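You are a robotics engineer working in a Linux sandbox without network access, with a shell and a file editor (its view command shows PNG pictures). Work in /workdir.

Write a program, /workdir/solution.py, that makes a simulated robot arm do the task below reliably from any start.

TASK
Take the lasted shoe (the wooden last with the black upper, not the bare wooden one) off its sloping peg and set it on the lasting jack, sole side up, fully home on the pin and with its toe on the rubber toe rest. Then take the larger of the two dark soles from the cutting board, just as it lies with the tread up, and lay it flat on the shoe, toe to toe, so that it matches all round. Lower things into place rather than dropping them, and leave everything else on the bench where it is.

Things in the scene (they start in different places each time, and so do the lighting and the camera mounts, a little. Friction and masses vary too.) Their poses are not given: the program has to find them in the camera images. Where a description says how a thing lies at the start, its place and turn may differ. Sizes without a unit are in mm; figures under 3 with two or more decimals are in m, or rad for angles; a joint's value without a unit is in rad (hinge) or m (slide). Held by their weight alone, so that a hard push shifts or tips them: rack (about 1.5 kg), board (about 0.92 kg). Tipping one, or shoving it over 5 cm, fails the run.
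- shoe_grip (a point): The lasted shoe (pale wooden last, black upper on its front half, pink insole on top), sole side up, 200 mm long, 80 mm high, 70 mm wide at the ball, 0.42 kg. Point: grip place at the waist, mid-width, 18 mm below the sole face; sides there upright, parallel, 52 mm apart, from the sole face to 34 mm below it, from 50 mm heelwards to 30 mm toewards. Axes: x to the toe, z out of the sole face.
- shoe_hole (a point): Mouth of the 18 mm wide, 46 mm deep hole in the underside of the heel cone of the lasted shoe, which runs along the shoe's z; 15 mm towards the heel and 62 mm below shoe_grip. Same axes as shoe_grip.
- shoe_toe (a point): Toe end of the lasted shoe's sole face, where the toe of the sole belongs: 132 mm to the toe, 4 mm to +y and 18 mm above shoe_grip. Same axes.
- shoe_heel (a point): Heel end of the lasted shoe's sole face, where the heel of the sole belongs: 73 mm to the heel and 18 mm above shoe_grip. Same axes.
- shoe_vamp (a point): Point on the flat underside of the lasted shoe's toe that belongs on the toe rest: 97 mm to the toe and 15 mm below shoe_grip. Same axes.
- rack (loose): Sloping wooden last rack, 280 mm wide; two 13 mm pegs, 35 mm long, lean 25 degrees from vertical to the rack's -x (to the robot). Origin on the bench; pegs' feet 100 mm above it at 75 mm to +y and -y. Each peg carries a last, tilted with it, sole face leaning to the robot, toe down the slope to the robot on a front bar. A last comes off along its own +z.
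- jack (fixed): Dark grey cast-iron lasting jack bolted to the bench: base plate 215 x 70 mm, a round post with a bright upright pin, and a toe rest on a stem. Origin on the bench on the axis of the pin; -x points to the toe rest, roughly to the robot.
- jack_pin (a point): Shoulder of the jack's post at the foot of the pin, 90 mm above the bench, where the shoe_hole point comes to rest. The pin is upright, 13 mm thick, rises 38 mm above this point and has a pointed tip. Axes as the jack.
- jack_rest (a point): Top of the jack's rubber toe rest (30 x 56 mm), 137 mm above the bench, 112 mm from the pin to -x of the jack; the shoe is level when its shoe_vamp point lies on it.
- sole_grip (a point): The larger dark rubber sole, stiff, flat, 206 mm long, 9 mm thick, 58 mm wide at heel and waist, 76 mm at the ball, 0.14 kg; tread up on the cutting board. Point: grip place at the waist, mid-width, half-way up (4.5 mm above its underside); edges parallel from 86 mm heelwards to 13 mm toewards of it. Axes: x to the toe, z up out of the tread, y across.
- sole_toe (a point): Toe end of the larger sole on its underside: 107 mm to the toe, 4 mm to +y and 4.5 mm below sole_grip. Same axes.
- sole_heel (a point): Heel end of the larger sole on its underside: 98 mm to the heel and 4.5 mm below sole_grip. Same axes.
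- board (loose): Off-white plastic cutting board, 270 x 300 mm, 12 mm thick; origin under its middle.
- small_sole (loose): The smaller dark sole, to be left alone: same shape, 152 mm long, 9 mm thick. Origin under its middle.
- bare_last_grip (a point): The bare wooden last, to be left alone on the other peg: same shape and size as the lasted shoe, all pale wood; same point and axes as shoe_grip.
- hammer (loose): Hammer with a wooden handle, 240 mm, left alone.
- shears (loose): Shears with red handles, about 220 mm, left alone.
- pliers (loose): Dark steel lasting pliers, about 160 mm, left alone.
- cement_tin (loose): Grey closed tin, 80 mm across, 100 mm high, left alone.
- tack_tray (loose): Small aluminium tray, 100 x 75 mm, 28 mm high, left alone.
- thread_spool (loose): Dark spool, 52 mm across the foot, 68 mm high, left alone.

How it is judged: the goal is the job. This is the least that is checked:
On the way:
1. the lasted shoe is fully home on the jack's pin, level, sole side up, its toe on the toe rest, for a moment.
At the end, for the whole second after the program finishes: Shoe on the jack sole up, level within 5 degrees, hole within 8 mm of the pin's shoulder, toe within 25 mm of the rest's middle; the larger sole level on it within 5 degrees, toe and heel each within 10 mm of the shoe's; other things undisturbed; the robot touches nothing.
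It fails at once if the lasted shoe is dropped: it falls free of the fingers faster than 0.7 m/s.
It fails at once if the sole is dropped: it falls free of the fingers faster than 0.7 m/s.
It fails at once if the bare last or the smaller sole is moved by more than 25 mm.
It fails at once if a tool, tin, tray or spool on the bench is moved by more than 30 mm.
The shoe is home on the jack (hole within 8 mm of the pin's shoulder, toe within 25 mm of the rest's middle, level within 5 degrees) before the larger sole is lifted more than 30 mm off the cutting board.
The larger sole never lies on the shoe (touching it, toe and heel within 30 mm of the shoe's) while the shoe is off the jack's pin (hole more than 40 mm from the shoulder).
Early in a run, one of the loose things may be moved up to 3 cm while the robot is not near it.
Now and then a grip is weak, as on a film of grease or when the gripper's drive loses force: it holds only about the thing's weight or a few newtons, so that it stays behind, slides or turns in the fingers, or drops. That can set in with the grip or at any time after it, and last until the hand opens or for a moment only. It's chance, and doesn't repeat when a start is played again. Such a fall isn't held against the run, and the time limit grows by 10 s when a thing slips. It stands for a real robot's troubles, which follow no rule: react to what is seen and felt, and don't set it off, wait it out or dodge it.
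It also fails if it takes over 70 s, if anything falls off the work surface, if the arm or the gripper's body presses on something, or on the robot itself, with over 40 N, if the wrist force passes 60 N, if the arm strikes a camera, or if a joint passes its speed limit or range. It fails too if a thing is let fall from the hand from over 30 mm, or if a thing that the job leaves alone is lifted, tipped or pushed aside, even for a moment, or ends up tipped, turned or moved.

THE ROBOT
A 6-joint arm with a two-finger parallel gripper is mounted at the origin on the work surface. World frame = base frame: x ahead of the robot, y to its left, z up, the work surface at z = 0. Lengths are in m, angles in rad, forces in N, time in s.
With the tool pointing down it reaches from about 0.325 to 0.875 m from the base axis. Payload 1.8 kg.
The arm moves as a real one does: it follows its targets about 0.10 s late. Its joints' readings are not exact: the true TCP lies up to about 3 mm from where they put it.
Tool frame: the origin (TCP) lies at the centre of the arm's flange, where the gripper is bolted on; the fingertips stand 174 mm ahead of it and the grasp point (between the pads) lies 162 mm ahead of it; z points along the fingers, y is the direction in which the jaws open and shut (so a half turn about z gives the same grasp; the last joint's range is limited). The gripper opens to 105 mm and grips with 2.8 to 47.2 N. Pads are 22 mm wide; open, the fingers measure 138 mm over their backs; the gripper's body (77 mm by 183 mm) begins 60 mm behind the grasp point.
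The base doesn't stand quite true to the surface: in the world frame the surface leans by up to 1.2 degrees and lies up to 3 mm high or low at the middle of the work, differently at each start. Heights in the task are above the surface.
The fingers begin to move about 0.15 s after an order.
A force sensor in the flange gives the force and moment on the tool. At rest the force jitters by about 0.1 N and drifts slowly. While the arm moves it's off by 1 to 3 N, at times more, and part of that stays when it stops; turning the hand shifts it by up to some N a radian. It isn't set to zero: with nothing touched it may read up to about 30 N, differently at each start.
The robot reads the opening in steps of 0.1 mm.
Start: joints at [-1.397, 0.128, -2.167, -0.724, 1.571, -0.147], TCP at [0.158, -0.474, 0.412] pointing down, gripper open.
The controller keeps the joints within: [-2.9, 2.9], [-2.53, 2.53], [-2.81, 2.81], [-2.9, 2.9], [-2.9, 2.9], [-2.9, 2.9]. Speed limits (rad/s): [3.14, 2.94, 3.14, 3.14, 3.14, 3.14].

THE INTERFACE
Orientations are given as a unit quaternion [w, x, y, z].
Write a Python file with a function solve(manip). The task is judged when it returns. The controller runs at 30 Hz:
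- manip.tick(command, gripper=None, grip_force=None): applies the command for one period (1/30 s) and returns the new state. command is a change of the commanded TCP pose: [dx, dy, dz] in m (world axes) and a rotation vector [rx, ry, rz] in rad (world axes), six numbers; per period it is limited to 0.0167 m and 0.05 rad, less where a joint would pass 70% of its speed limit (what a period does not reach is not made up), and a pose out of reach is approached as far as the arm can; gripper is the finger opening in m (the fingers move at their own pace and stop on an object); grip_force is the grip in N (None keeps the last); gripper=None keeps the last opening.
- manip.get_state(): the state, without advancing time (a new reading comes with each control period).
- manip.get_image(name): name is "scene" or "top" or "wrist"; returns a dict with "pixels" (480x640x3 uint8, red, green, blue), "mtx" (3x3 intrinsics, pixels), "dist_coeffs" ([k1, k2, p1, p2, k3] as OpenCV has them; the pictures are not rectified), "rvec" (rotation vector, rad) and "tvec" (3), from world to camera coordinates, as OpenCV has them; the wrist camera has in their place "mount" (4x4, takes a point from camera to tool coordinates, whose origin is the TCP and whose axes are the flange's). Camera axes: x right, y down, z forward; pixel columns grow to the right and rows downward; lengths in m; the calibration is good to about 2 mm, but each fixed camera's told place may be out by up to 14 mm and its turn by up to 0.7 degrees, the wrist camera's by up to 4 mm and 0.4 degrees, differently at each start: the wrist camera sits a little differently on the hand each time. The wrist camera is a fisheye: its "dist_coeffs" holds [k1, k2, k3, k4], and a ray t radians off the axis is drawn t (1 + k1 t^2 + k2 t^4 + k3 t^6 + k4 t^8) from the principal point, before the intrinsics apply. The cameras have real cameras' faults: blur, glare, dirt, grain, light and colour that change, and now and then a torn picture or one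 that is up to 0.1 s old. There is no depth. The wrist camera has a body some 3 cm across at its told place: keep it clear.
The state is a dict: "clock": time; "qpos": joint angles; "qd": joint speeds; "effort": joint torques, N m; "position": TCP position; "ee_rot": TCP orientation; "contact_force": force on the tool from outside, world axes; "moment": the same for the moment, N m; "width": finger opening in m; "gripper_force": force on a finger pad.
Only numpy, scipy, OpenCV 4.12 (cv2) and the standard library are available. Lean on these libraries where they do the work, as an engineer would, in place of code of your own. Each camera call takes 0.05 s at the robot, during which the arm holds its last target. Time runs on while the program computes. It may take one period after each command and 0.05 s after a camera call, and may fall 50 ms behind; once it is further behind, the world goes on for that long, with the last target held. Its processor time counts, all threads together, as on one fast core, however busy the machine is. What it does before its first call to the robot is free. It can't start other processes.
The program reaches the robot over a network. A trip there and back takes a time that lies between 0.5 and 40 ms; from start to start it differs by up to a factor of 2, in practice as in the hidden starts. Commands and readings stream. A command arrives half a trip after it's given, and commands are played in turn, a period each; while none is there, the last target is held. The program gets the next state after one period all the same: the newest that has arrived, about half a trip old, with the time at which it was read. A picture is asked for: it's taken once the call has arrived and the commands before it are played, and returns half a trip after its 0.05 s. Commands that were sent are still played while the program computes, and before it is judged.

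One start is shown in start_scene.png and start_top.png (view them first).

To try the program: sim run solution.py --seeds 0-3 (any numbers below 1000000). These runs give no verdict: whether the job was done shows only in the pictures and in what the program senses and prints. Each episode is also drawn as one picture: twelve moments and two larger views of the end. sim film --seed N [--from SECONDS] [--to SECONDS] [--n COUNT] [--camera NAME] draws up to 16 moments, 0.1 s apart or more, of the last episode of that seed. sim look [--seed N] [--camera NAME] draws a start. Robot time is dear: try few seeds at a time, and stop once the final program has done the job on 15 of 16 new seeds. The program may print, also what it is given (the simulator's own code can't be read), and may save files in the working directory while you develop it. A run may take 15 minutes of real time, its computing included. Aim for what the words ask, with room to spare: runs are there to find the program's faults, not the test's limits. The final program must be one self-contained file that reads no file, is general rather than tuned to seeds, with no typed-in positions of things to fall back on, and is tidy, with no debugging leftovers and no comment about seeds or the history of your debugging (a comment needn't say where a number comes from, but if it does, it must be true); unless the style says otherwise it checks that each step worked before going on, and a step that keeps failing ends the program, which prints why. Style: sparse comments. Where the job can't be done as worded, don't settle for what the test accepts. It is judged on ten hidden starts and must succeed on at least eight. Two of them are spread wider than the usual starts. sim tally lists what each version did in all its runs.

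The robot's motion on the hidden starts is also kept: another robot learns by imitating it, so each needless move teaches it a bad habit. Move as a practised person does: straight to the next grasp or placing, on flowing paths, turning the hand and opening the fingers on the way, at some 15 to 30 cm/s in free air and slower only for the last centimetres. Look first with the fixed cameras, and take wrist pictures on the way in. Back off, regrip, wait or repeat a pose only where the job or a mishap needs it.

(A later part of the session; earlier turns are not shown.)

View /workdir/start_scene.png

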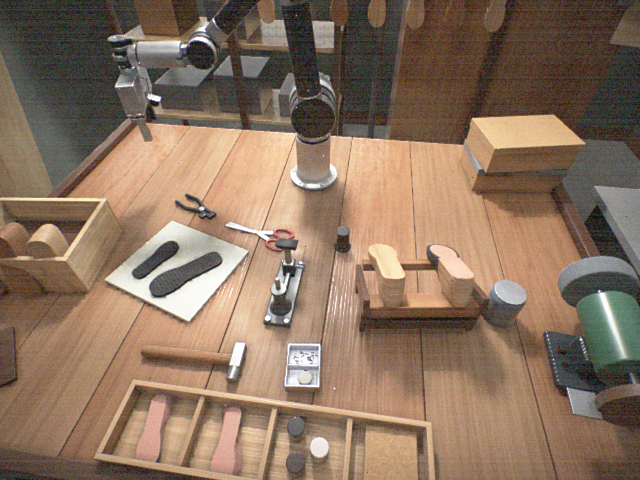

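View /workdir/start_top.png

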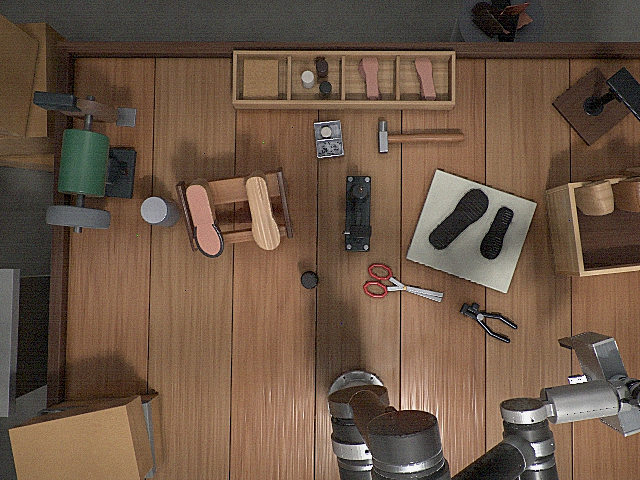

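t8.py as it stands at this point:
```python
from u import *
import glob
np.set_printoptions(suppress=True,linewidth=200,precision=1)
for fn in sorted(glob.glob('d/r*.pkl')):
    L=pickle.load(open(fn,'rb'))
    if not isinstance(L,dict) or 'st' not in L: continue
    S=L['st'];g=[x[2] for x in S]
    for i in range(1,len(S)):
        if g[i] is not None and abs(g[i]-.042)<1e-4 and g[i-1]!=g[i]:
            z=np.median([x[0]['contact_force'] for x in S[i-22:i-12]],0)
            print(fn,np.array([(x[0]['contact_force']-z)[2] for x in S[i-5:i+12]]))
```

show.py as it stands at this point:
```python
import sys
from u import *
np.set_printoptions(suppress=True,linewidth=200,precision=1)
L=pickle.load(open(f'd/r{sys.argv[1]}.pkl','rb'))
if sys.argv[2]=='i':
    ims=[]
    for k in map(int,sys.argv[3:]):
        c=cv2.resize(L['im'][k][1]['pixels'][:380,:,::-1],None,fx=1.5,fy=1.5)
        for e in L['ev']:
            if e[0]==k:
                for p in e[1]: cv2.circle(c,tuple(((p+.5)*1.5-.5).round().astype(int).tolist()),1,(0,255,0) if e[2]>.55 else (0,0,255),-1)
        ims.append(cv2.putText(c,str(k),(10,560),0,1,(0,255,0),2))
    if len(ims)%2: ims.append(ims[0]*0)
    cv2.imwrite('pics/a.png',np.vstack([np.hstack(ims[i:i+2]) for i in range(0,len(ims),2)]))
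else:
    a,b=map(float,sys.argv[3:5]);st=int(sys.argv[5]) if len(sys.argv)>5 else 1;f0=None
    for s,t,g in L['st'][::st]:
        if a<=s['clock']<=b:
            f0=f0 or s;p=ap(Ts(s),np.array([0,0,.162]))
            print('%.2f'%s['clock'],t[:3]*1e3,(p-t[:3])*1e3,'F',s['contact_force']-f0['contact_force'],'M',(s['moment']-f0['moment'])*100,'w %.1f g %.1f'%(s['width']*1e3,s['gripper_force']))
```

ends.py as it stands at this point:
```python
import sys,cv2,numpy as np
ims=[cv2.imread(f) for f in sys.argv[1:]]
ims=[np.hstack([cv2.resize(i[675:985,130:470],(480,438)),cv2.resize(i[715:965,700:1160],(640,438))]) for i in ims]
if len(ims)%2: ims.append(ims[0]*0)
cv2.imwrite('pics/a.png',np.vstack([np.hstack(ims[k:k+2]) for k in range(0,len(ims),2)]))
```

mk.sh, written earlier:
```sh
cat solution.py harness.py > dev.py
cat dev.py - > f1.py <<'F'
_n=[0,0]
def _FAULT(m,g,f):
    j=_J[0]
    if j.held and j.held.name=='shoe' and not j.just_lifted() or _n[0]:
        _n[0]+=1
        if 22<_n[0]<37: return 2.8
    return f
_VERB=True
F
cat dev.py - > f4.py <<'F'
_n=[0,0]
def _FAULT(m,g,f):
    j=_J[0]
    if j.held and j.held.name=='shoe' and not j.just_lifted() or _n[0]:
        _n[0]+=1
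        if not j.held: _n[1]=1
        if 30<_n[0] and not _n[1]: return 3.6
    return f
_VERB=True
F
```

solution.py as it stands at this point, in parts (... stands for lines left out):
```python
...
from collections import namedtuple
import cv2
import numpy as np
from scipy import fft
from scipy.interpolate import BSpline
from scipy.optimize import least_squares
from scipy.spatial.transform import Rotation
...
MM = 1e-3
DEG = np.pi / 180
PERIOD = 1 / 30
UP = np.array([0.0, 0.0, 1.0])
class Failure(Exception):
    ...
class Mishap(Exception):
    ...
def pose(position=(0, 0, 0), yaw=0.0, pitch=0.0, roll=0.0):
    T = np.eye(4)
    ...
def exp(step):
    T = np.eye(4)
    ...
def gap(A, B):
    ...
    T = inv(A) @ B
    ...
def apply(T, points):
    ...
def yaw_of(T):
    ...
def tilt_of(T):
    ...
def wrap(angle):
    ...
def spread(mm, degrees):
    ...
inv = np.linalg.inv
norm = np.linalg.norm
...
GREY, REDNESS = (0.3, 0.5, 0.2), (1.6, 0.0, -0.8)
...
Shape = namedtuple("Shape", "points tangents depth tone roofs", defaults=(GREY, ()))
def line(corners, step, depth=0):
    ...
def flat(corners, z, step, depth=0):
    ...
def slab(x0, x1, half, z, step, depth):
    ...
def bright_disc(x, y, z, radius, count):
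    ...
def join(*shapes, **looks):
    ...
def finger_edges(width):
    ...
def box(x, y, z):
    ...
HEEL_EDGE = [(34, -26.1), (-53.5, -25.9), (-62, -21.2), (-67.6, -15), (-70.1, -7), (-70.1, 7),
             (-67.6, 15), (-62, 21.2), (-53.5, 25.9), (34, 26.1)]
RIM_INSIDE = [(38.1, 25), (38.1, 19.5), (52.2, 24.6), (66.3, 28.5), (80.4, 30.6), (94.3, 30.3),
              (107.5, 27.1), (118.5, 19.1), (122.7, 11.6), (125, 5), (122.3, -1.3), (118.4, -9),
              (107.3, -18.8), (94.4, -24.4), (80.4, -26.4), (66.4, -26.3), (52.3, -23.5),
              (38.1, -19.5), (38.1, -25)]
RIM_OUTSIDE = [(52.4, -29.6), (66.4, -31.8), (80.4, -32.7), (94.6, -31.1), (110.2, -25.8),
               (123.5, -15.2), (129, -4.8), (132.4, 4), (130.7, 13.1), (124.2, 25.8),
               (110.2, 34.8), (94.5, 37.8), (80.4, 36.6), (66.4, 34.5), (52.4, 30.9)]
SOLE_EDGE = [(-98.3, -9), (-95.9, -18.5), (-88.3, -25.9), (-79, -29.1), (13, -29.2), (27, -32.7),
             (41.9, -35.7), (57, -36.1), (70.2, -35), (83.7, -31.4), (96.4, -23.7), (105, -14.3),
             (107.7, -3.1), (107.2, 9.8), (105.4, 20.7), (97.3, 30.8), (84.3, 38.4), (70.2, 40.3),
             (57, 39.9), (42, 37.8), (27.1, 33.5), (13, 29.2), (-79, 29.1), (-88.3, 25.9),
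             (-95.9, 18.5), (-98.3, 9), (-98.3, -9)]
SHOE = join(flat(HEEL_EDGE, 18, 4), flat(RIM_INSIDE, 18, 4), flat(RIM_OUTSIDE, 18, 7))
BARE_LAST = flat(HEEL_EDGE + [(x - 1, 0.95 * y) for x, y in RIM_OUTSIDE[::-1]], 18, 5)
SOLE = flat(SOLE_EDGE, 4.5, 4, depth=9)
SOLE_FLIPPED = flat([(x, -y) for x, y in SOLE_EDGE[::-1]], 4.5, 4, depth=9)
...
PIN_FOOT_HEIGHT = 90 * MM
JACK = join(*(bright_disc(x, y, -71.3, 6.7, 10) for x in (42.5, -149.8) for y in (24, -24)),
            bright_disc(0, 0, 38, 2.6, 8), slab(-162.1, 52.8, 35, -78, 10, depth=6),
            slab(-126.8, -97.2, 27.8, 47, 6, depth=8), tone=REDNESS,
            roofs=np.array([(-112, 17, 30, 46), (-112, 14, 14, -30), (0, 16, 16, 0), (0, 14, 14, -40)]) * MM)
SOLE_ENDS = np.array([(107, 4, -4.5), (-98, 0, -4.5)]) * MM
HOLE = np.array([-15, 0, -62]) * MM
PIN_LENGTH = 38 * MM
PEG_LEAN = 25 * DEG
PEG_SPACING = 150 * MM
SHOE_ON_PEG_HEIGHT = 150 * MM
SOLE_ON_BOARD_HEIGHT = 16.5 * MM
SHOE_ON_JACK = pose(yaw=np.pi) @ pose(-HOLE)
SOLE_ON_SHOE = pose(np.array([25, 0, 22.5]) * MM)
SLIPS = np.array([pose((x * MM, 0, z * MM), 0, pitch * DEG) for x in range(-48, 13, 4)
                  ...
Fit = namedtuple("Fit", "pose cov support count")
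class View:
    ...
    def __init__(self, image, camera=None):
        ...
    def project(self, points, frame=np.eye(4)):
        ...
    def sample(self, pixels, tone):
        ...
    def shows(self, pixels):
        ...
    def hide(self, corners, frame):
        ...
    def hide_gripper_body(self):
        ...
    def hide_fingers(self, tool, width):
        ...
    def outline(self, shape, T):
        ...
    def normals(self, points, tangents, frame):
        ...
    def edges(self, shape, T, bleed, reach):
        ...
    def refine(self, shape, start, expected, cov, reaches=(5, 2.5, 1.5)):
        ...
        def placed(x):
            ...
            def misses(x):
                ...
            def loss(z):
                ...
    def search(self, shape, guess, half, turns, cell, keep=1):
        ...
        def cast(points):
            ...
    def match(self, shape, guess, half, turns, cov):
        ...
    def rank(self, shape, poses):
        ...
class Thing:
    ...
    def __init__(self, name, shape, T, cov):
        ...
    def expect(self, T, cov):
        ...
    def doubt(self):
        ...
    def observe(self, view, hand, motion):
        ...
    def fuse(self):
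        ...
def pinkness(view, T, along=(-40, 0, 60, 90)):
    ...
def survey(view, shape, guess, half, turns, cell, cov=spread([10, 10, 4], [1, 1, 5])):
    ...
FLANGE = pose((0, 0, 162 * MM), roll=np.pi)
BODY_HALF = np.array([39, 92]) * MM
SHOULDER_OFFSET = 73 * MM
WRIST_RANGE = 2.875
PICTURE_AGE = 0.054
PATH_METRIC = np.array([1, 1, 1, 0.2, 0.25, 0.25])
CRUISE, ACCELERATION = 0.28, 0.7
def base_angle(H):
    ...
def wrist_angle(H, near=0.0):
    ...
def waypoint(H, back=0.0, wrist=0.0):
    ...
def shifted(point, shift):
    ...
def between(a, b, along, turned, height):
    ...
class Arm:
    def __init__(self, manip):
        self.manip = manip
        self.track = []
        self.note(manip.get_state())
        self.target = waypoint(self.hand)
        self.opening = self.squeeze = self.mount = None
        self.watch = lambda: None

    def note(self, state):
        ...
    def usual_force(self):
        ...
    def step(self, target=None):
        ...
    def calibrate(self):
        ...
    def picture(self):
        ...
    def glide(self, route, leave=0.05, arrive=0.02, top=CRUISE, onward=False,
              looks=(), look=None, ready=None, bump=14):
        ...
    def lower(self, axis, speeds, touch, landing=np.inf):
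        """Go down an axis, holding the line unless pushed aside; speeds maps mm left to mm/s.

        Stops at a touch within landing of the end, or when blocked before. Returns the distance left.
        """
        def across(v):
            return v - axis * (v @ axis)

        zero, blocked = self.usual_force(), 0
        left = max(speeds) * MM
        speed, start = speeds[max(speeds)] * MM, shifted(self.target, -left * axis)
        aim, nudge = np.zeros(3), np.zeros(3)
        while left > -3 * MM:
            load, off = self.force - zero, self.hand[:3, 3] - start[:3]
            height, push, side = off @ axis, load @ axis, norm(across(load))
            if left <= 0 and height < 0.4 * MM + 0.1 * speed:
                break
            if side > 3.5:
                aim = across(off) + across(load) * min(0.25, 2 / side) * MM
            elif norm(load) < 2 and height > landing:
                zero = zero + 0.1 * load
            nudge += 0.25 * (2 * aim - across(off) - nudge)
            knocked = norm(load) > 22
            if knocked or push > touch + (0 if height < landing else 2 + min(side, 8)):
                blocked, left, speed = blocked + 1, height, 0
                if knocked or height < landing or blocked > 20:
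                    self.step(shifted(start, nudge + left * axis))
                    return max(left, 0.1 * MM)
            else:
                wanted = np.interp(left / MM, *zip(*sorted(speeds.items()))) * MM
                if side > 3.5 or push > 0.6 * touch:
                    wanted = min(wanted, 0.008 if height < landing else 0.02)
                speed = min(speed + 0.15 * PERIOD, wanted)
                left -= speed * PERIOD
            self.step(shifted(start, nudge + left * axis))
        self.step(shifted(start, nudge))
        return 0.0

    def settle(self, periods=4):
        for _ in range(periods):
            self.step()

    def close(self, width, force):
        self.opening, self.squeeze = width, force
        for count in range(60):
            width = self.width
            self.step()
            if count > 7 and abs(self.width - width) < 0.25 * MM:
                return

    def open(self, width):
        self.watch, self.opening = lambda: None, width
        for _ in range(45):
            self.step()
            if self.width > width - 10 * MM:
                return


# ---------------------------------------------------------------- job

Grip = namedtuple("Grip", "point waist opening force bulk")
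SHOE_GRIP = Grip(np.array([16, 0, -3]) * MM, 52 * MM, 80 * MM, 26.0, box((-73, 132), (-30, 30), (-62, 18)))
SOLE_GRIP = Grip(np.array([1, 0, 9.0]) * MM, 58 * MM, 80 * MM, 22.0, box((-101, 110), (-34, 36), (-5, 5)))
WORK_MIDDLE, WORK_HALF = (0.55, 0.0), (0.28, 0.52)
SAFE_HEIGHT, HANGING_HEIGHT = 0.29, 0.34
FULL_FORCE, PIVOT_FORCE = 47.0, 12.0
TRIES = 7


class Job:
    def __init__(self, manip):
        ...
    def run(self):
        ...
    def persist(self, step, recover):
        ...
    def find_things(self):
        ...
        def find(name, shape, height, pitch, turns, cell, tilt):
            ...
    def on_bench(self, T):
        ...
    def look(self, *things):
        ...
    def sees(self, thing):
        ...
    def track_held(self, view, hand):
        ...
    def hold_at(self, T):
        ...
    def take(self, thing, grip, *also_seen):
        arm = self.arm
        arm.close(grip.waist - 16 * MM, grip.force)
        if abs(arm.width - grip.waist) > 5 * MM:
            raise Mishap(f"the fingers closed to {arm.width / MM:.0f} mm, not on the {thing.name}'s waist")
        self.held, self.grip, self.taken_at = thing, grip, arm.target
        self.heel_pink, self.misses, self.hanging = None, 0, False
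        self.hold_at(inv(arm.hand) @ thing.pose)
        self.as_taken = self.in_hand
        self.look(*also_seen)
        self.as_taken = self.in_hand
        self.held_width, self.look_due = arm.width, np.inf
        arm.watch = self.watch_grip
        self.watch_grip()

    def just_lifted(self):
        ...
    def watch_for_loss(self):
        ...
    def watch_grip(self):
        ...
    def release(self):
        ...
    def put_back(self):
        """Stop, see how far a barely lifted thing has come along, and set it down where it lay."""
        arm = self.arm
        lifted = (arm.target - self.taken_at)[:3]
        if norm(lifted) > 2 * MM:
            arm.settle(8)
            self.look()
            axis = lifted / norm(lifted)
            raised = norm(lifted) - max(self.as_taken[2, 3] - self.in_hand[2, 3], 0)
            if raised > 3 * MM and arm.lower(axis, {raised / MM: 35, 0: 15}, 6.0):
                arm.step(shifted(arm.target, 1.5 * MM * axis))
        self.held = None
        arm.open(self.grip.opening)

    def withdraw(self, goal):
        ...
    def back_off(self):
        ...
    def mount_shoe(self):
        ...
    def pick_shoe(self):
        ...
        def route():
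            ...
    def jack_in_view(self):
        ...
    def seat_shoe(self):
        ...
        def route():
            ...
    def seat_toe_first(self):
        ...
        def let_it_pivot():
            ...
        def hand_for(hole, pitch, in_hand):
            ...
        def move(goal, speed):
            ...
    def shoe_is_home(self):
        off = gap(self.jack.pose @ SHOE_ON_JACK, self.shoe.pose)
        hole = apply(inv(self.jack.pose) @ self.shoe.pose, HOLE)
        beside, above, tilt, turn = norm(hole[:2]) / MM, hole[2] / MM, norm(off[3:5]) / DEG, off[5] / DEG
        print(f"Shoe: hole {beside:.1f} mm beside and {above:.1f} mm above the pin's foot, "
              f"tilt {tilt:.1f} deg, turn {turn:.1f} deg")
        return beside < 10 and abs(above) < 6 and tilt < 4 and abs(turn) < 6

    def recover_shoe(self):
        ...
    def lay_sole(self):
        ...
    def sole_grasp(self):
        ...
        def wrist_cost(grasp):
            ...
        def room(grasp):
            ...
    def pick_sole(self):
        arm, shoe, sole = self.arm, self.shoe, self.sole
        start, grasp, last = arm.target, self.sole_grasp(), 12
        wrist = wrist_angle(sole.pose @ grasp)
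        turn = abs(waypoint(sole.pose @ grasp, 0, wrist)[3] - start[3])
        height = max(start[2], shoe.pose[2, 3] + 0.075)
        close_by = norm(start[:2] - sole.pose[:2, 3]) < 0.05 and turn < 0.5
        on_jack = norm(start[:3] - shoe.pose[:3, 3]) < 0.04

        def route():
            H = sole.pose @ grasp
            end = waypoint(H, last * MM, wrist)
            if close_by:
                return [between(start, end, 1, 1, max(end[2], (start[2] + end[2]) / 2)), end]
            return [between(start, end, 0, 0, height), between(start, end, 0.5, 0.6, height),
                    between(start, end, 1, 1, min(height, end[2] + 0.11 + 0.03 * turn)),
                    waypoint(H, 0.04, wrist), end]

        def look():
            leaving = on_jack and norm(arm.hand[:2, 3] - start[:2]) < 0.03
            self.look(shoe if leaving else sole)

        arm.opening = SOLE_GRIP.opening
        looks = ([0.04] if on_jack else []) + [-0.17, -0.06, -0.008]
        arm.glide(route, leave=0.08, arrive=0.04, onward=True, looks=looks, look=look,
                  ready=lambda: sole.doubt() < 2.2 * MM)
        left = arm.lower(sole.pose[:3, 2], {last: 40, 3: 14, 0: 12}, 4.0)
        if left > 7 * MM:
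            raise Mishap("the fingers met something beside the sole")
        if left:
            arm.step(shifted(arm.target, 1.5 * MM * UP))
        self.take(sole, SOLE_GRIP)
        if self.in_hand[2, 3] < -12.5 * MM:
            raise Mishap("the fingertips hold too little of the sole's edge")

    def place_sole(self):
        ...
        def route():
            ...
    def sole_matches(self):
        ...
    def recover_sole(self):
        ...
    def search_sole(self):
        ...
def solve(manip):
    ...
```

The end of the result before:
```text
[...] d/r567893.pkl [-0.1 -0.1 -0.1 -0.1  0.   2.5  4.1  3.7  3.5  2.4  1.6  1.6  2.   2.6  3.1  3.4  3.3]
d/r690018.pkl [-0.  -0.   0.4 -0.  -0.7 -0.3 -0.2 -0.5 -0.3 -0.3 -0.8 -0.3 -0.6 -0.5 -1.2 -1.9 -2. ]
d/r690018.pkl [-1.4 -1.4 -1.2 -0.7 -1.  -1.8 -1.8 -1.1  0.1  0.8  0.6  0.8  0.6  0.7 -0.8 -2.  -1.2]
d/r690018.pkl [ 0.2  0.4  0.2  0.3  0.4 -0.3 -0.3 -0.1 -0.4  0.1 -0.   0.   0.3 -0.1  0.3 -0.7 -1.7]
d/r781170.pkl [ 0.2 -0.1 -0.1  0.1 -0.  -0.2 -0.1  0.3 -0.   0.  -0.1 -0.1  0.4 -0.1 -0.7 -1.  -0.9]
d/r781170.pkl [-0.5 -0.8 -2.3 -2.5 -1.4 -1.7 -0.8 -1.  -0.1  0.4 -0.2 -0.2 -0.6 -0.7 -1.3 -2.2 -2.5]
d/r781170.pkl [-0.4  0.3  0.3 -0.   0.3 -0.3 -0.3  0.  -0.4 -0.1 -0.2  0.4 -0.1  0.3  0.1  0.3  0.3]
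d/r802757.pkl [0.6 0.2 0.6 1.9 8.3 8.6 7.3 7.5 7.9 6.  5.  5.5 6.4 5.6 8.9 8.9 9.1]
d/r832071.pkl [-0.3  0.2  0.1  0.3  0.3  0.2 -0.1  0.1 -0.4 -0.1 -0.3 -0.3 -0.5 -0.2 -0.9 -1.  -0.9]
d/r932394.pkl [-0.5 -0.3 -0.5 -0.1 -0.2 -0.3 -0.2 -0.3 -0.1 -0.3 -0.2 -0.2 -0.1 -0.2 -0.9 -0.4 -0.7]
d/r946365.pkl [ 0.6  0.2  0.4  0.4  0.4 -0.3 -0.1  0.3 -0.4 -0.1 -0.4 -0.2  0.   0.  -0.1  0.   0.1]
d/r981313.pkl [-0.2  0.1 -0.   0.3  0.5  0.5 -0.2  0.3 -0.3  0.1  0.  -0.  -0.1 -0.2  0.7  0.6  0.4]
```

```bash
cd /workdir && python3 - <<'E'
s=open('solution.py').read()
def rep(a,b):
    global s
    assert s.count(a)==1,a
    s=s.replace(a,b)
rep("""    def close(self, width, force):
        self.opening, self.squeeze = width, force
        for count in range(60):
            width = self.width
            self.step()
            if count > 7 and abs(self.width - width) < 0.25 * MM:
                return
""",'''    def close(self, waist, force):
        """Close on a thing, easing the fingertips up if they press on what it lies on."""
        axis, lifts, closing = self.hand[:3, 2], 0, 0
        while closing < 60:
            width = self.width
            pressing = (self.force - self.free_force) @ axis > 1.8 and width > waist + 4 * MM and lifts < 7
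            if closing or not pressing:
                self.opening, self.squeeze, closing = waist - 16 * MM, force, closing + 1
            lifts += pressing
            self.step(shifted(self.target, pressing * 0.6 * MM * axis))
            if closing > 8 and abs(self.width - width) < 0.25 * MM:
                return
''')
rep("arm.close(grip.waist - 16 * MM, grip.force)","arm.close(grip.waist, grip.force)")
rep("""        if left:
            arm.step(shifted(arm.target, 1.5 * MM * UP))
""","")
rep("""        left = arm.lower(sole.pose[:3, 2], {last: 40, 3: 14, 0: 12}, 4.0)
        if left > 7 * MM:
""","""        if arm.lower(sole.pose[:3, 2], {last: 40, 3: 14, 0: 12}, 3.0) > 7 * MM:
""")
rep("""        zero, blocked = self.usual_force(), 0
""","""        self.free_force, blocked = self.usual_force(), 0
""")
rep("load, off = self.force - zero,","load, off = self.force - self.free_force,")
rep("                zero = zero + 0.1 * load","                self.free_force = self.free_force + 0.1 * load")
rep("self.opening = self.squeeze = self.mount = None","self.opening = self.squeeze = self.mount = self.free_force = None")
rep("np.array([1, 0, 9.0])","np.array([1, 0, 9.5])")
rep("if self.in_hand[2, 3] < -12.5 * MM:","if self.in_hand[2, 3] < -13 * MM:")
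rep("beside < 10 and abs(above) < 6 and","beside < 10 and -11 < above < 6 and")
open('solution.py','w').write(s)
E
sh mk.sh; OMP_NUM_THREADS=1 python3 mock.py 2 4; echo "_VERB=True" >> dev.py; sim run dev.py --seeds 200,16 2>&1 | cut -c1-200 | grep -v " jack \|shoe ok"; sim tally | tail -2; python3 t8.py | grep "802757\|567893"; python3 show.py 802757 f 12.3 13.3 1
```

```text
2 far 18.9s [ 0.  0. -1. -0. -0. -0.] q6 2.41 step 0.015 0.045 {} []
3 far 18.0s [ 0. -0. -1. -0.  0. -0.] q6 0.79 step 0.015 0.035 {} []
seed 200: ran (18.82 s, 0.31 s of it while the program computed)
  peaks (forces smoothed over 0.04 s; joint_speed as a share of its limit): {'wrist_N': 9.86, 'joint_speed': 0.68}
  printed:
      4.69 lower left 0.0 Fmax [0.6 0.8 1. ] took 0.5 at [514.9 129.5 143.2] from [508.6 128.9 155.6]
      5.16 #6 held s0.78 n50 [  15.4    0.     1.9 -179.6    0.2    0. ] 8ms err [ 0.4 -0.1  0.5]
      5.55 #7 held s0.80 n51 [  15.2    0.     2.1 -179.6    0.1    0. ] 8ms err [ 4.1  0.2 -4.5]
      6.38 #8 held s0.73 n47 [  15.3    0.     2.1 -179.7    0.2    0. ] 8ms err [-5.1 21.3  0.3]
      6.94 #9 held s0.72 n46 [  15.1    0.     2.3 -179.8    0.7    0. ] 16ms err [-2.1  8.9  5.5]
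      9.04 lower left 4.7 Fmax [ 2.9  1.  11.6] took 1.8 at [518.  -71.9 151. ] from [516.6 -71.6 201.3]
    Shoe: hole 1.8 mm beside and -2.2 mm above the pin's foot, tilt 0.4 deg, turn -1.0 deg
      10.93 #12 sole ok s1.00 n91 [ 498.5 -391.8   14.  -147.6    0.4    0.3] -> [ 498.4 -392.2   14.4 -147.6    0.4    0.3] d4.2 19ms
      11.38 #13 sole ok s0.96 n120 [ 499.7 -388.2   20.  -147.9    0.3    0.3] -> [ 499.3 -388.6   18.1 -147.8    0.4    0.3] d2.7 8ms
      11.81 #14 sole ok s1.00 n93 [ 499.8 -388.1   19.2 -147.9    0.3    0.3] -> [ 499.7 -388.2   18.8 -147.9    0.4    0.3] d1.7 11ms
      12.68 lower left 0.0 Fmax [0.7 0.9 0.5] took 0.7 at [ 499.4 -389.9   29.3] from [ 498.5 -388.9   40.1]
      13.11 #15 held s0.78 n65 [   1.5    0.    -8.2 -179.9   -0.     0. ] 8ms err [ 0.1 -0.5 -0.2]
      13.43 #16 held s0.78 n65 [   1.5    0.    -8.  -179.9    0.1    0. ] 7ms err [ -1.8   0.7 -10.3]
      15.32 #17 held s0.80 n66 [   1.5    0.    -8.  -179.9    0.3    0. ] 11ms err [-0.2 -4.4 10.9]
      16.43 lower left 4.2 Fmax [3.1 0.7 7.6] took 0.8 at [507.4 -73.7 185. ] from [506.6 -73.8 198.8]
      17.52 #18 sole ok s0.95 n102 [ 509.4  -73.1  176.4 -169.9    0.5    0.2] -> [ 509.3  -73.2  176.6 -169.9    0.6    0.2] d1.6 16ms
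    Sole: toe 1.1 mm and heel 1.2 mm from the shoe's, tilt 0.2 deg
    log 802757 inway False q6 [-77.2   1.6]
seed 16: ran (23.14 s, 0.3 s of it while the program computed)
  peaks (forces smoothed over 0.04 s; joint_speed as a share of its limit): {'wrist_N': 16.12, 'joint_speed': 0.53}
  printed:
      5.24 lower left 0.0 Fmax [1.  1.4 1. ] took 0.5 at [458.  310.  142.2] from [452.2 308.3 155. ]
      5.71 #6 held s0.88 n53 [ 15.7   0.    1.5 179.7  -0.3   0. ] 16ms err [ 0.5 -0.5  0.3]
      6.10 #7 held s0.87 n52 [ 15.6   0.    1.  179.8  -0.4   0. ] 7ms err [ 4.6  0.2 -4.6]
      7.33 #8 held s0.62 n37 [  15.     0.    -0.  -179.7   -0.8    0. ] 11ms err [-10.6  17.5   4.9]
      7.86 #9 held s0.58 n35 [ 14.6   0.   -0.4 179.9  -1.6   0. ] 15ms err [-3.9  5.9  6. ]
      9.76 lower left 8.7 Fmax [1.2 2.5 7.4] took 1.6 at [572.   18.5 156.8] from [571.2  18.4 203.3]
    Shoe: hole 3.7 mm beside and -1.6 mm above the pin's foot, tilt 0.4 deg, turn 0.3 deg
      11.64 #12 sole ok s0.93 n97 [ 579.2 -299.2   18.  -174.3    0.     0. ] -> [ 578.9 -299.9   17.3 -174.3   -0.     0. ] d4.2 11ms
      12.10 #13 sole ok s0.82 n103 [ 579.6 -299.6   25.3 -173.9   -0.2    0.1] -> [ 579.3 -299.4   21.9 -174.1   -0.     0. ] d2.8 17ms
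      12.57 #14 sole ok s0.90 n82 [ 579.5 -299.    20.4 -174.    -0.2    0. ] -> [ 579.5 -299.2   21.1 -174.    -0.1    0. ] d1.8 12ms
      13.43 lower left 0.0 Fmax [0.8 1.2 0.8] took 0.7 at [ 579.7 -299.6   32.1] from [ 578.5 -299.3   42.9]
      13.87 #15 held s0.71 n57 [  -0.1    0.   -10.4 -179.9   -0.6    0. ] 7ms err [ 1.9 -0.4  0.9]
    14.0 s: the grip on the sole is too weak
      14.29 #16 held s0.77 n62 [  0.2   0.  -12.2 179.9  -1.1   0. ] 8ms err [1.  0.2 0.7]
      15.52 #17 sole ok s0.94 n100 [ 577.  -279.6   20.5 -173.2   -0.6    0. ] -> [ 577.  -279.9   20.8 -173.3   -0.4    0. ] d1.9 16ms
      15.61 #18 sole ok s0.95 n100 [ 577.  -279.6   20.9 -173.2   -0.7    0. ] -> [ 577.  -279.8   20.9 -173.2   -0.5    0. ] d1.4 12ms
      16.14 #19 sole ok s0.88 n80 [ 576.9 -279.6   21.1 -173.2   -0.8    0. ] -> [ 576.9 -279.6   20.9 -173.2   -0.6    0. ] d1.2 16ms
      16.91 lower left 0.0 Fmax [0.6 0.7 0.7] took 0.6 at [ 576.3 -279.8   30.9] from [ 576.2 -279.8   42.4]
      17.34 #20 held s0.72 n58 [ -0.5   0.   -9.3 179.9  -0.2   0. ] 12ms err [0.1 0.1 0.4]
      17.67 #21 held s0.79 n63 [ -0.5   0.   -8.9 179.9  -0.1   0. ] 12ms err [ 0.9 -1.1 -9.6]
      19.52 #22 held s0.84 n67 [ -0.5   0.   -8.7 179.9   0.1   0. ] 10ms err [ 2.2 -5.  12.8]
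      20.69 lower left 4.1 Fmax [ 5.2  0.8 10.9] took 0.9 at [567.7  15.1 186.1] from [567.1  15.1 200.1]
      21.79 #23 sole ok s0.96 n99 [ 567.5   14.6  176.6 -143.8   -0.6    0.1] -> [ 567.5   14.6  176.9 -143.8   -0.4    0.1] d1.6 16ms
    Sole: toe 1.0 mm and heel 1.1 mm from the shoe's, tilt 0.4 deg
    log 567893 inway False q6 [-47.3   7.7]
seed 16 drawn, picture: /workdir/pics/film_65_16.png
seed 200 drawn, picture: /workdir/pics/film_65_200.png
2 run
version 21, dev.py: 2 runs, on seeds 16,200; peak wrist force 16 N, highest fall 1 mm, largest shift of a thing to be left alone 2 mm
The program as it stands hasn't run.
d/r567893.pkl [ 0.2  0.2  0.2  0.7  0.2  0.3  0.2  0.9  0.9  0.6  0.8  0.6  0.5  0.7 -0.3  0.3  0. ]
d/r567893.pkl [-0.   0.4  0.4  0.4  0.4 -0.1  0.1 -0.2 -0.6 -0.5 -0.3 -0.4 -0.2 -0.2 -0.7 -0.5 -0.6]
d/r802757.pkl [ 0.2  0.1 -0.1  0.3 -0.  -0.1 -0.2  0.  -0.1  0.1 -0.   0.3  0.1  0.9  1.7  1.6  2.5]
12.31 [ 499.  -390.    30.8] [-0.4  0.8  1.1] F [0. 0. 0.] M [0. 0. 0.] w 80.1 g 0.0
12.34 [ 498.9 -389.7   30.3] [-0.3  0.4  1.1] F [-0.1  0.1  0.2] M [-0.2  2.1  1.3] w 80.1 g 0.0
12.38 [ 498.8 -389.4   29.9] [-0.1  0.   1.3] F [-0.1 -0.4  0.2] M [-1.2  1.5  1.3] w 80.1 g 0.0
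12.41 [ 498.7 -389.1   29.4] [ 0.  -0.3  1.5] F [-0.1 -0.1  0.7] M [-0.7  2.   1.1] w 80.1 g 0.0
12.44 [ 498.7 -388.9   29. ] [ 0.3 -0.6  1.9] F [-0.2 -0.1  0.6] M [-1.8  2.9  0.7] w 80.1 g 0.0
12.47 [ 498.6 -388.8   28.6] [ 0.6 -0.8  2.2] F [0.3 0.2 0.7] M [0.1 0.9 1. ] w 80.1 g 0.0
12.51 [ 498.4 -388.6   28.2] [ 0.8 -1.1  2.5] F [-0.1  0.2  0.3] M [-0.4  2.6  1.2] w 80.1 g 0.0
12.54 [ 498.3 -388.5   27.8] [ 1.  -1.3  2.7] F [-0.5  0.   0.6] M [-1.   2.2  1. ] w 80.1 g 0.0
12.57 [ 498.2 -388.4   27.4] [ 1.1 -1.4  2.9] F [-0.2  0.2  0.5] M [-0.8  1.6  1.6] w 80.1 g 0.0
12.61 [ 498.1 -388.3   27. ] [ 1.3 -1.6  3. ] F [0.1 0.1 0.4] M [-0.4  1.7  1.7] w 80.1 g 0.0
12.64 [ 498.1 -388.2   26.6] [ 1.4 -1.7  3.1] F [-0.1  0.   0.7] M [-0.5  2.3  1.8] w 80.1 g 0.0
12.68 [ 498.1 -388.2   28.1] [ 1.4 -1.7  1.2] F [-0.2  0.1  0.4] M [-1.2  1.4  1.3] w 80.1 g 0.0
12.71 [ 498.1 -388.2   28.1] [ 1.3 -1.6  0.9] F [ 0.1 -0.1  0.3] M [-0.2  2.4  1.8] w 80.1 g 0.0
12.74 [ 498.1 -388.2   28.1] [ 1.3 -1.6  0.9] F [0.2 0.1 0.2] M [0.4 2.7 1.1] w 80.1 g 0.0
12.78 [ 498.1 -388.2   28.1] [ 1.3 -1.6  0.9] F [-0.1 -0.2  0.4] M [-0.6  1.9  0.9] w 80.1 g 0.0
12.81 [ 498.1 -388.2   28.1] [ 1.3 -1.6  0.9] F [ 0.1 -0.   0.3] M [-0.5  1.5  1.7] w 80.1 g 0.0
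12.84 [ 498.1 -388.2   28.1] [ 1.3 -1.6  0.9] F [ 0.4 -0.5  0.5] M [-3.1 -0.7  1. ] w 79.8 g 0.0
12.88 [ 498.1 -388.2   28.1] [ 1.  -1.3  0.6] F [-0.1 -0.4  0.4] M [-1.2  0.9  0.9] w 77.0 g 0.0
12.91 [ 498.1 -388.2   28.1] [ 0.7 -1.   0.2] F [-0.1 -0.3  0.7] M [-1.6  1.8  0.9] w 72.2 g 0.0
12.94 [ 498.1 -388.2   28.1] [ 0.4 -0.7 -0. ] F [ 0.1 -0.5  0.5] M [-0.2  2.3  1. ] w 66.7 g 0.0
12.97 [ 498.1 -388.2   28.1] [ 0.2 -0.5 -0.1] F [ 0.4 -1.1  1.3] M [-16.6  -9.8   1. ] w 60.8 g 0.4
13.01 [ 498.1 -388.2   28.1] [ 0.2 -0.5 -0.2] F [ 0.1 -1.1  2.2] M [-15.4  -1.8   1.2] w 57.6 g 22.1
13.04 [ 498.1 -388.2   28.1] [ 0.2 -0.5 -0.2] F [ 1.1 -2.2  2.1] M [-29.7 -17.5   1.6] w 57.6 g 22.0
13.14 [ 498.1 -388.2   28.9] [ 0.1 -0.4 -0.9] F [ 2.  -2.3  2.9] M [-45.8 -37.1   1.5] w 57.6 g 22.0
13.18 [ 498.1 -388.2   30.4] [ 0.1 -0.4 -2.5] F [ 2.4 -2.8  3.6] M [-52.7 -44.8   1.9] w 57.6 g 22.0
13.21 [ 498.1 -388.2   32.7] [ 0.1 -0.4 -4.8] F [ 2.5 -3.2  4.3] M [-60.2 -54.    2.1] w 57.6 g 22.0
13.24 [ 498.1 -388.1   35.2] [-0.1 -0.2 -7.3] F [ 1.  -1.2 -1.1] M [-13.  -13.6   1.4] w 57.6 g 22.0
13.28 [ 498.1 -388.    38. ] [-0.6  0.2 -9.7] F [-0.  -0.6 -2.2] M [0.5 0.2 1.8] w 57.6 g 22.0
```

```bash
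cd /workdir && python3 show.py 567893 f 13.7 15.2 1
```

```text
13.70 [ 577.7 -299.2   30.9] [ 1.9 -0.4  0.9] F [0. 0. 0.] M [0. 0. 0.] w 66.7 g 0.0
13.73 [ 577.7 -299.2   30.9] [ 1.9 -0.4  0.9] F [0.4 0.2 0.1] M [ 0.5 -0.9  0.6] w 60.8 g 0.0
13.77 [ 577.7 -299.2   30.9] [ 1.9 -0.4  0.9] F [ 0.7  0.5 -0.8] M [14.8 -4.2 -0.7] w 57.6 g 22.0
13.80 [ 577.7 -299.2   30.9] [ 1.9 -0.4  0.9] F [ 0.1  0.1 -0.2] M [ 3.5 -1.8 -1.6] w 57.4 g 22.0
13.90 [ 577.7 -299.2   31.6] [ 1.9 -0.4  0.2] F [ 0.2  0.1 -0.5] M [ 5.9 -3.1 -1.4] w 57.4 g 22.0
13.93 [ 577.7 -299.2   33.2] [ 1.9 -0.4 -1.4] F [ 0.1  0.2 -0.8] M [ 5.9 -2.3 -1.7] w 57.4 g 22.0
13.97 [ 577.7 -299.1   35.5] [ 1.8 -0.4 -3.7] F [ 0.9 -1.1  1.1] M [-23.8 -19.5   1.3] w 57.6 g 13.5
14.00 [ 577.7 -299.1   35.5] [ 1.5 -0.2 -3.8] F [ 0.1 -0.7 -1.6] M [-6.6 -6.   1.1] w 57.7 g 12.0
14.03 [ 577.7 -299.1   35.5] [ 1.2  0.  -3.4] F [ 0.2 -0.3 -2. ] M [-3.5 -3.2  0.4] w 57.7 g 11.6
14.07 [ 577.7 -299.1   35.5] [ 0.9  0.2 -2.7] F [ 0.3 -0.4 -2.2] M [ 1.3 -2.5  0.3] w 57.7 g 11.6
14.10 [ 577.7 -299.1   35.5] [ 0.8  0.3 -1.9] F [-0.  -0.1 -2. ] M [-0.4 -0.7 -0.2] w 57.6 g 11.5
14.13 [ 577.7 -299.1   35.5] [ 0.8  0.3 -1.1] F [-0.7  0.1 -2. ] M [ 5.7  1.2 -1.3] w 57.4 g 11.5
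14.17 [ 577.7 -299.1   35.5] [ 0.9  0.2 -0.3] F [ 0.2  0.6 -2. ] M [ 6.3  1.4 -1.6] w 57.3 g 11.5
14.20 [ 577.7 -299.1   35.5] [1.  0.2 0.2] F [ 0.   0.5 -2.1] M [ 5.5  0.4 -1.3] w 57.1 g 11.5
14.23 [ 577.7 -299.1   35.5] [1.  0.1 0.5] F [ 0.   0.  -2.1] M [ 2.4 -2.3 -1.3] w 57.0 g 11.5
14.32 [ 577.7 -299.1   35.5] [1.  0.1 0.8] F [ 0.4 -1.2  1. ] M [-28.6 -12.6  -0.4] w 56.4 g 13.3
14.36 [ 577.7 -299.1   35.5] [ 1.1 -0.1  1.1] F [-0.4 -2.2  4.7] M [-40.6  -9.1  -5.4] w 55.8 g 12.5
14.39 [ 577.7 -299.1   35.5] [ 1.3 -1.   2.2] F [-0.5 -9.5 19.6] M [-108.5    1.4   -0.3] w 49.1 g 15.7
14.43 [ 577.7 -299.1   35.5] [ 1.4 -0.6  2.5] F [-0.2  2.  12.5] M [67.1  2.8 -2.3] w 45.6 g 6.9
14.46 [ 577.7 -299.1   35.5] [ 1.4 -0.7  2.8] F [-0.5  0.4  5.4] M [18.5  3.7 -1.2] w 44.4 g 3.0
14.49 [ 577.7 -299.1   35.5] [ 1.3 -0.9  2.9] F [-0.5 -4.1  2.8] M [-60.3  -2.1  -2. ] w 47.2 g 2.0
14.53 [ 577.7 -299.1   35.5] [ 1.4 -0.8  2.9] F [-0.4 -2.1  2.4] M [-39.5  -3.4  -0.9] w 51.8 g 1.8
14.56 [ 577.7 -299.1   35.5] [ 1.4 -0.8  2.9] F [-0.2 -2.5  2.1] M [-38.6  -1.1   0.3] w 57.3 g 1.7
14.59 [ 577.7 -299.1   35.5] [ 1.3 -0.8  2.9] F [-0.4 -2.5  1.8] M [-36.8  -2.   -1.3] w 63.2 g 1.4
14.62 [ 577.7 -299.1   35.5] [ 1.3 -0.8  2.8] F [-0.3 -2.2  1.7] M [-30.4  -2.   -1.4] w 69.4 g 1.2
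14.66 [ 577.7 -299.1   35.5] [ 1.3 -0.8  2.8] F [-0.2 -2.   1.1] M [-26.4  -1.6  -0.9] w 74.6 g 1.2
14.69 [ 577.7 -299.1   35.5] [ 1.3 -0.8  2.8] F [-0.6 -1.8  1.1] M [-27.8  -1.9  -1.7] w 77.4 g 1.1
14.72 [ 577.7 -299.1   36.2] [ 1.3 -0.8  2. ] F [-0.5 -1.8  1.2] M [-27.5  -2.3  -0.7] w 78.7 g 1.1
14.76 [ 577.7 -299.1   37.8] [ 1.3 -0.8  0.4] F [ 0.4 -2.7  2.3] M [-35.1 -13.9  -3.8] w 79.3 g 1.6
14.79 [ 577.6 -299.1   40.1] [ 1.2 -0.7 -2. ] F [ 1.1 -3.8  3.1] M [-44.9 -20.5  -3.9] w 79.6 g 2.2
14.82 [ 577.6 -299.1   43.2] [ 1.  -0.3 -5.1] F [ 1.  -1.3  0.7] M [-22.2 -15.8  -3.5] w 79.8 g 0.9
14.86 [ 577.6 -299.1   46.8] [ 0.4  0.4 -8.6] F [ 0.   0.1 -1.2] M [ 2.2 -3.  -0.1] w 79.9 g 0.0
14.89 [ 577.6 -299.1   50.8] [ -0.5   0.9 -11.8] F [-0.   0.3 -2.1] M [ 4.4  0.  -1.1] w 79.9 g 0.0
14.93 [ 577.6 -299.    55.3] [ -1.    1.3 -14.3] F [-0.3 -0.2 -2. ] M [ 3.6 -0.1 -0.6] w 79.9 g 0.0
14.96 [ 577.6 -299.    60.2] [ -1.1   1.3 -16.1] F [-0.2 -0.4 -2.3] M [ 4.8 -0.7 -1.2] w 79.9 g 0.0
14.99 [ 577.6 -299.    65.3] [ -0.9   1.2 -16.9] F [ 0.1  0.2 -1.9] M [ 4.8 -2.2 -0.7] w 80.1 g 0.0
15.03 [ 577.5 -298.9   69.9] [ -0.6   1.  -16.5] F [-0.6  0.2 -2. ] M [ 3.1 -0.6 -1.8] w 80.1 g 0.0
15.06 [ 577.5 -298.9   74.1] [ -0.3   0.7 -15.1] F [-0.1  0.2 -0.9] M [ 3.4 -2.5 -0.6] w 80.1 g 0.0
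15.09 [ 577.5 -298.9   78. ] [  0.2   0.4 -13.2] F [-0.2  0.9 -0.9] M [ 4.3 -1.8 -1. ] w 80.1 g 0.0
15.12 [ 577.5 -298.9   81.5] [  0.5   0.2 -11.1] F [-0.4 -0.1 -0.5] M [ 3.2 -0.7 -1.4] w 80.1 g 0.0
15.16 [ 577.5 -298.9   84.7] [ 0.9 -0.1 -9.1] F [-0.7 -0.3 -0.2] M [ 2.2 -0.4 -1.7] w 80.1 g 0.0
15.19 [ 577.5 -298.8   87.6] [ 1.1 -0.2 -7.4] F [-0.5  0.4 -0.6] M [ 4.4 -4.1  0.7] w 80.1 g 0.0
```

```bash
cd /workdir && python3 - <<'E'
s=open('solution.py').read()
def rep(a,b):
    global s
    assert s.count(a)==1,a
    s=s.replace(a,b)
rep("""        if norm(lifted) > 2 * MM:
            arm.settle(8)""","""        if norm(lifted) > 6 * MM:
            arm.settle(8)""")
rep("""            if raised > 3 * MM and arm.lower(axis, {raised / MM: 35, 0: 15}, 6.0):
                arm.step(shifted(arm.target, 1.5 * MM * axis))
""","""            if raised < 3 * MM or arm.lower(axis, {raised / MM: 35, 0: 15}, 6.0):
                # A fingertip may be riding up onto it, so rise as the jaws open.
                arm.opening = self.grip.opening
                arm.step(shifted(arm.target, 7 * MM * axis))
""")
open('solution.py','w').write(s)
E
sh mk.sh; for f in weakshoe weaksole hang; do OMP_NUM_THREADS=1 python3 mock.py 2 3 $f; done; sim run solution.py --seeds 300-305 2>&1 | cut -c1-200 | grep -v "drawn\|printed"; python3 ends.py pics/film_*_30[0-5].png; sim tally | tail -1
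```

View /workdir/pics/a.png

```text
2 far 21.6s [ 0.  0. -1.  0. -0.  0.] q6 2.41 step 0.015 0.045 {} ['5.6 s: the grip on the shoe is too weak']
2 far 21.8s [ 0.  0. -1. -0. -0.  0.] q6 2.41 step 0.015 0.045 {} ['13.7 s: the grip on the sole is too weak']
2 far 33.4s [ 0.  0. -1.  0. -0. -0.] q6 2.41 step 0.015 0.045 {'shoe-jack': 0} ['7.5 s: the shoe has swung toe down in the fingers', '19.7 s: the shoe is not home on the jack']
seed 300: ran (21.29 s, 0.22 s of it while the program computed)
  peaks (forces smoothed over 0.04 s; joint_speed as a share of its limit): {'wrist_N': 6.49, 'joint_speed': 0.58}
    Shoe: hole 2.1 mm beside and -1.7 mm above the pin's foot, tilt 0.2 deg, turn 0.2 deg
    Sole: toe 1.1 mm and heel 1.2 mm from the shoe's, tilt 0.0 deg
    Done: the shoe is home on the jack and the sole lies on it.
seed 301: ran (22.23 s, 0.23 s of it while the program computed)
  peaks (forces smoothed over 0.04 s; joint_speed as a share of its limit): {'wrist_N': 8.91, 'joint_speed': 0.63}
    Shoe: hole 1.2 mm beside and -2.5 mm above the pin's foot, tilt 0.0 deg, turn -0.5 deg
    Sole: toe 1.5 mm and heel 1.2 mm from the shoe's, tilt 0.2 deg
    Done: the shoe is home on the jack and the sole lies on it.
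seed 302: ran (22.17 s, 0.28 s of it while the program computed)
  peaks (forces smoothed over 0.04 s; joint_speed as a share of its limit): {'wrist_N': 7.72, 'joint_speed': 0.42}
    Shoe: hole 3.1 mm beside and -3.6 mm above the pin's foot, tilt 1.4 deg, turn 0.1 deg
    Sole: toe 1.4 mm and heel 1.6 mm from the shoe's, tilt 0.1 deg
    Done: the shoe is home on the jack and the sole lies on it.
seed 303: ran (21.19 s, 0.27 s of it while the program computed)
  peaks (forces smoothed over 0.04 s; joint_speed as a share of its limit): {'wrist_N': 24.72, 'joint_speed': 0.42}
    Shoe: hole 1.2 mm beside and -1.2 mm above the pin's foot, tilt 0.1 deg, turn 0.0 deg
    Sole: toe 1.0 mm and heel 1.1 mm from the shoe's, tilt 0.5 deg
    Done: the shoe is home on the jack and the sole lies on it.
seed 304: ran (18.84 s, 0.19 s of it while the program computed)
  peaks (forces smoothed over 0.04 s; joint_speed as a share of its limit): {'wrist_N': 8.85, 'joint_speed': 0.68}
    Shoe: hole 1.4 mm beside and 0.2 mm above the pin's foot, tilt 0.2 deg, turn 0.1 deg
    Sole: toe 0.6 mm and heel 1.0 mm from the shoe's, tilt 0.2 deg
    Done: the shoe is home on the jack and the sole lies on it.
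seed 305: ran (27.56 s, 0.16 s of it while the program computed)
  peaks (forces smoothed over 0.04 s; joint_speed as a share of its limit): {'wrist_N': 7.21, 'joint_speed': 0.46}
    Shoe: hole 3.4 mm beside and -0.8 mm above the pin's foot, tilt 0.5 deg, turn -0.3 deg
    Sole: toe 15.2 mm and heel 13.6 mm from the shoe's, tilt 0.6 deg
    19.4 s: the sole does not match the shoe
    Sole: toe 15.2 mm and heel 13.6 mm from the shoe's, tilt 0.4 deg
    Sole: toe 1.3 mm and heel 1.2 mm from the shoe's, tilt 0.1 deg
    Done: the shoe is home on the jack and the sole lies on it.
6 run
version 22, solution.py as it stands: 6 runs, on seeds 300-305; peak wrist force 25 N, highest fall 0 mm, largest shift of a thing to be left alone 0 mm
```

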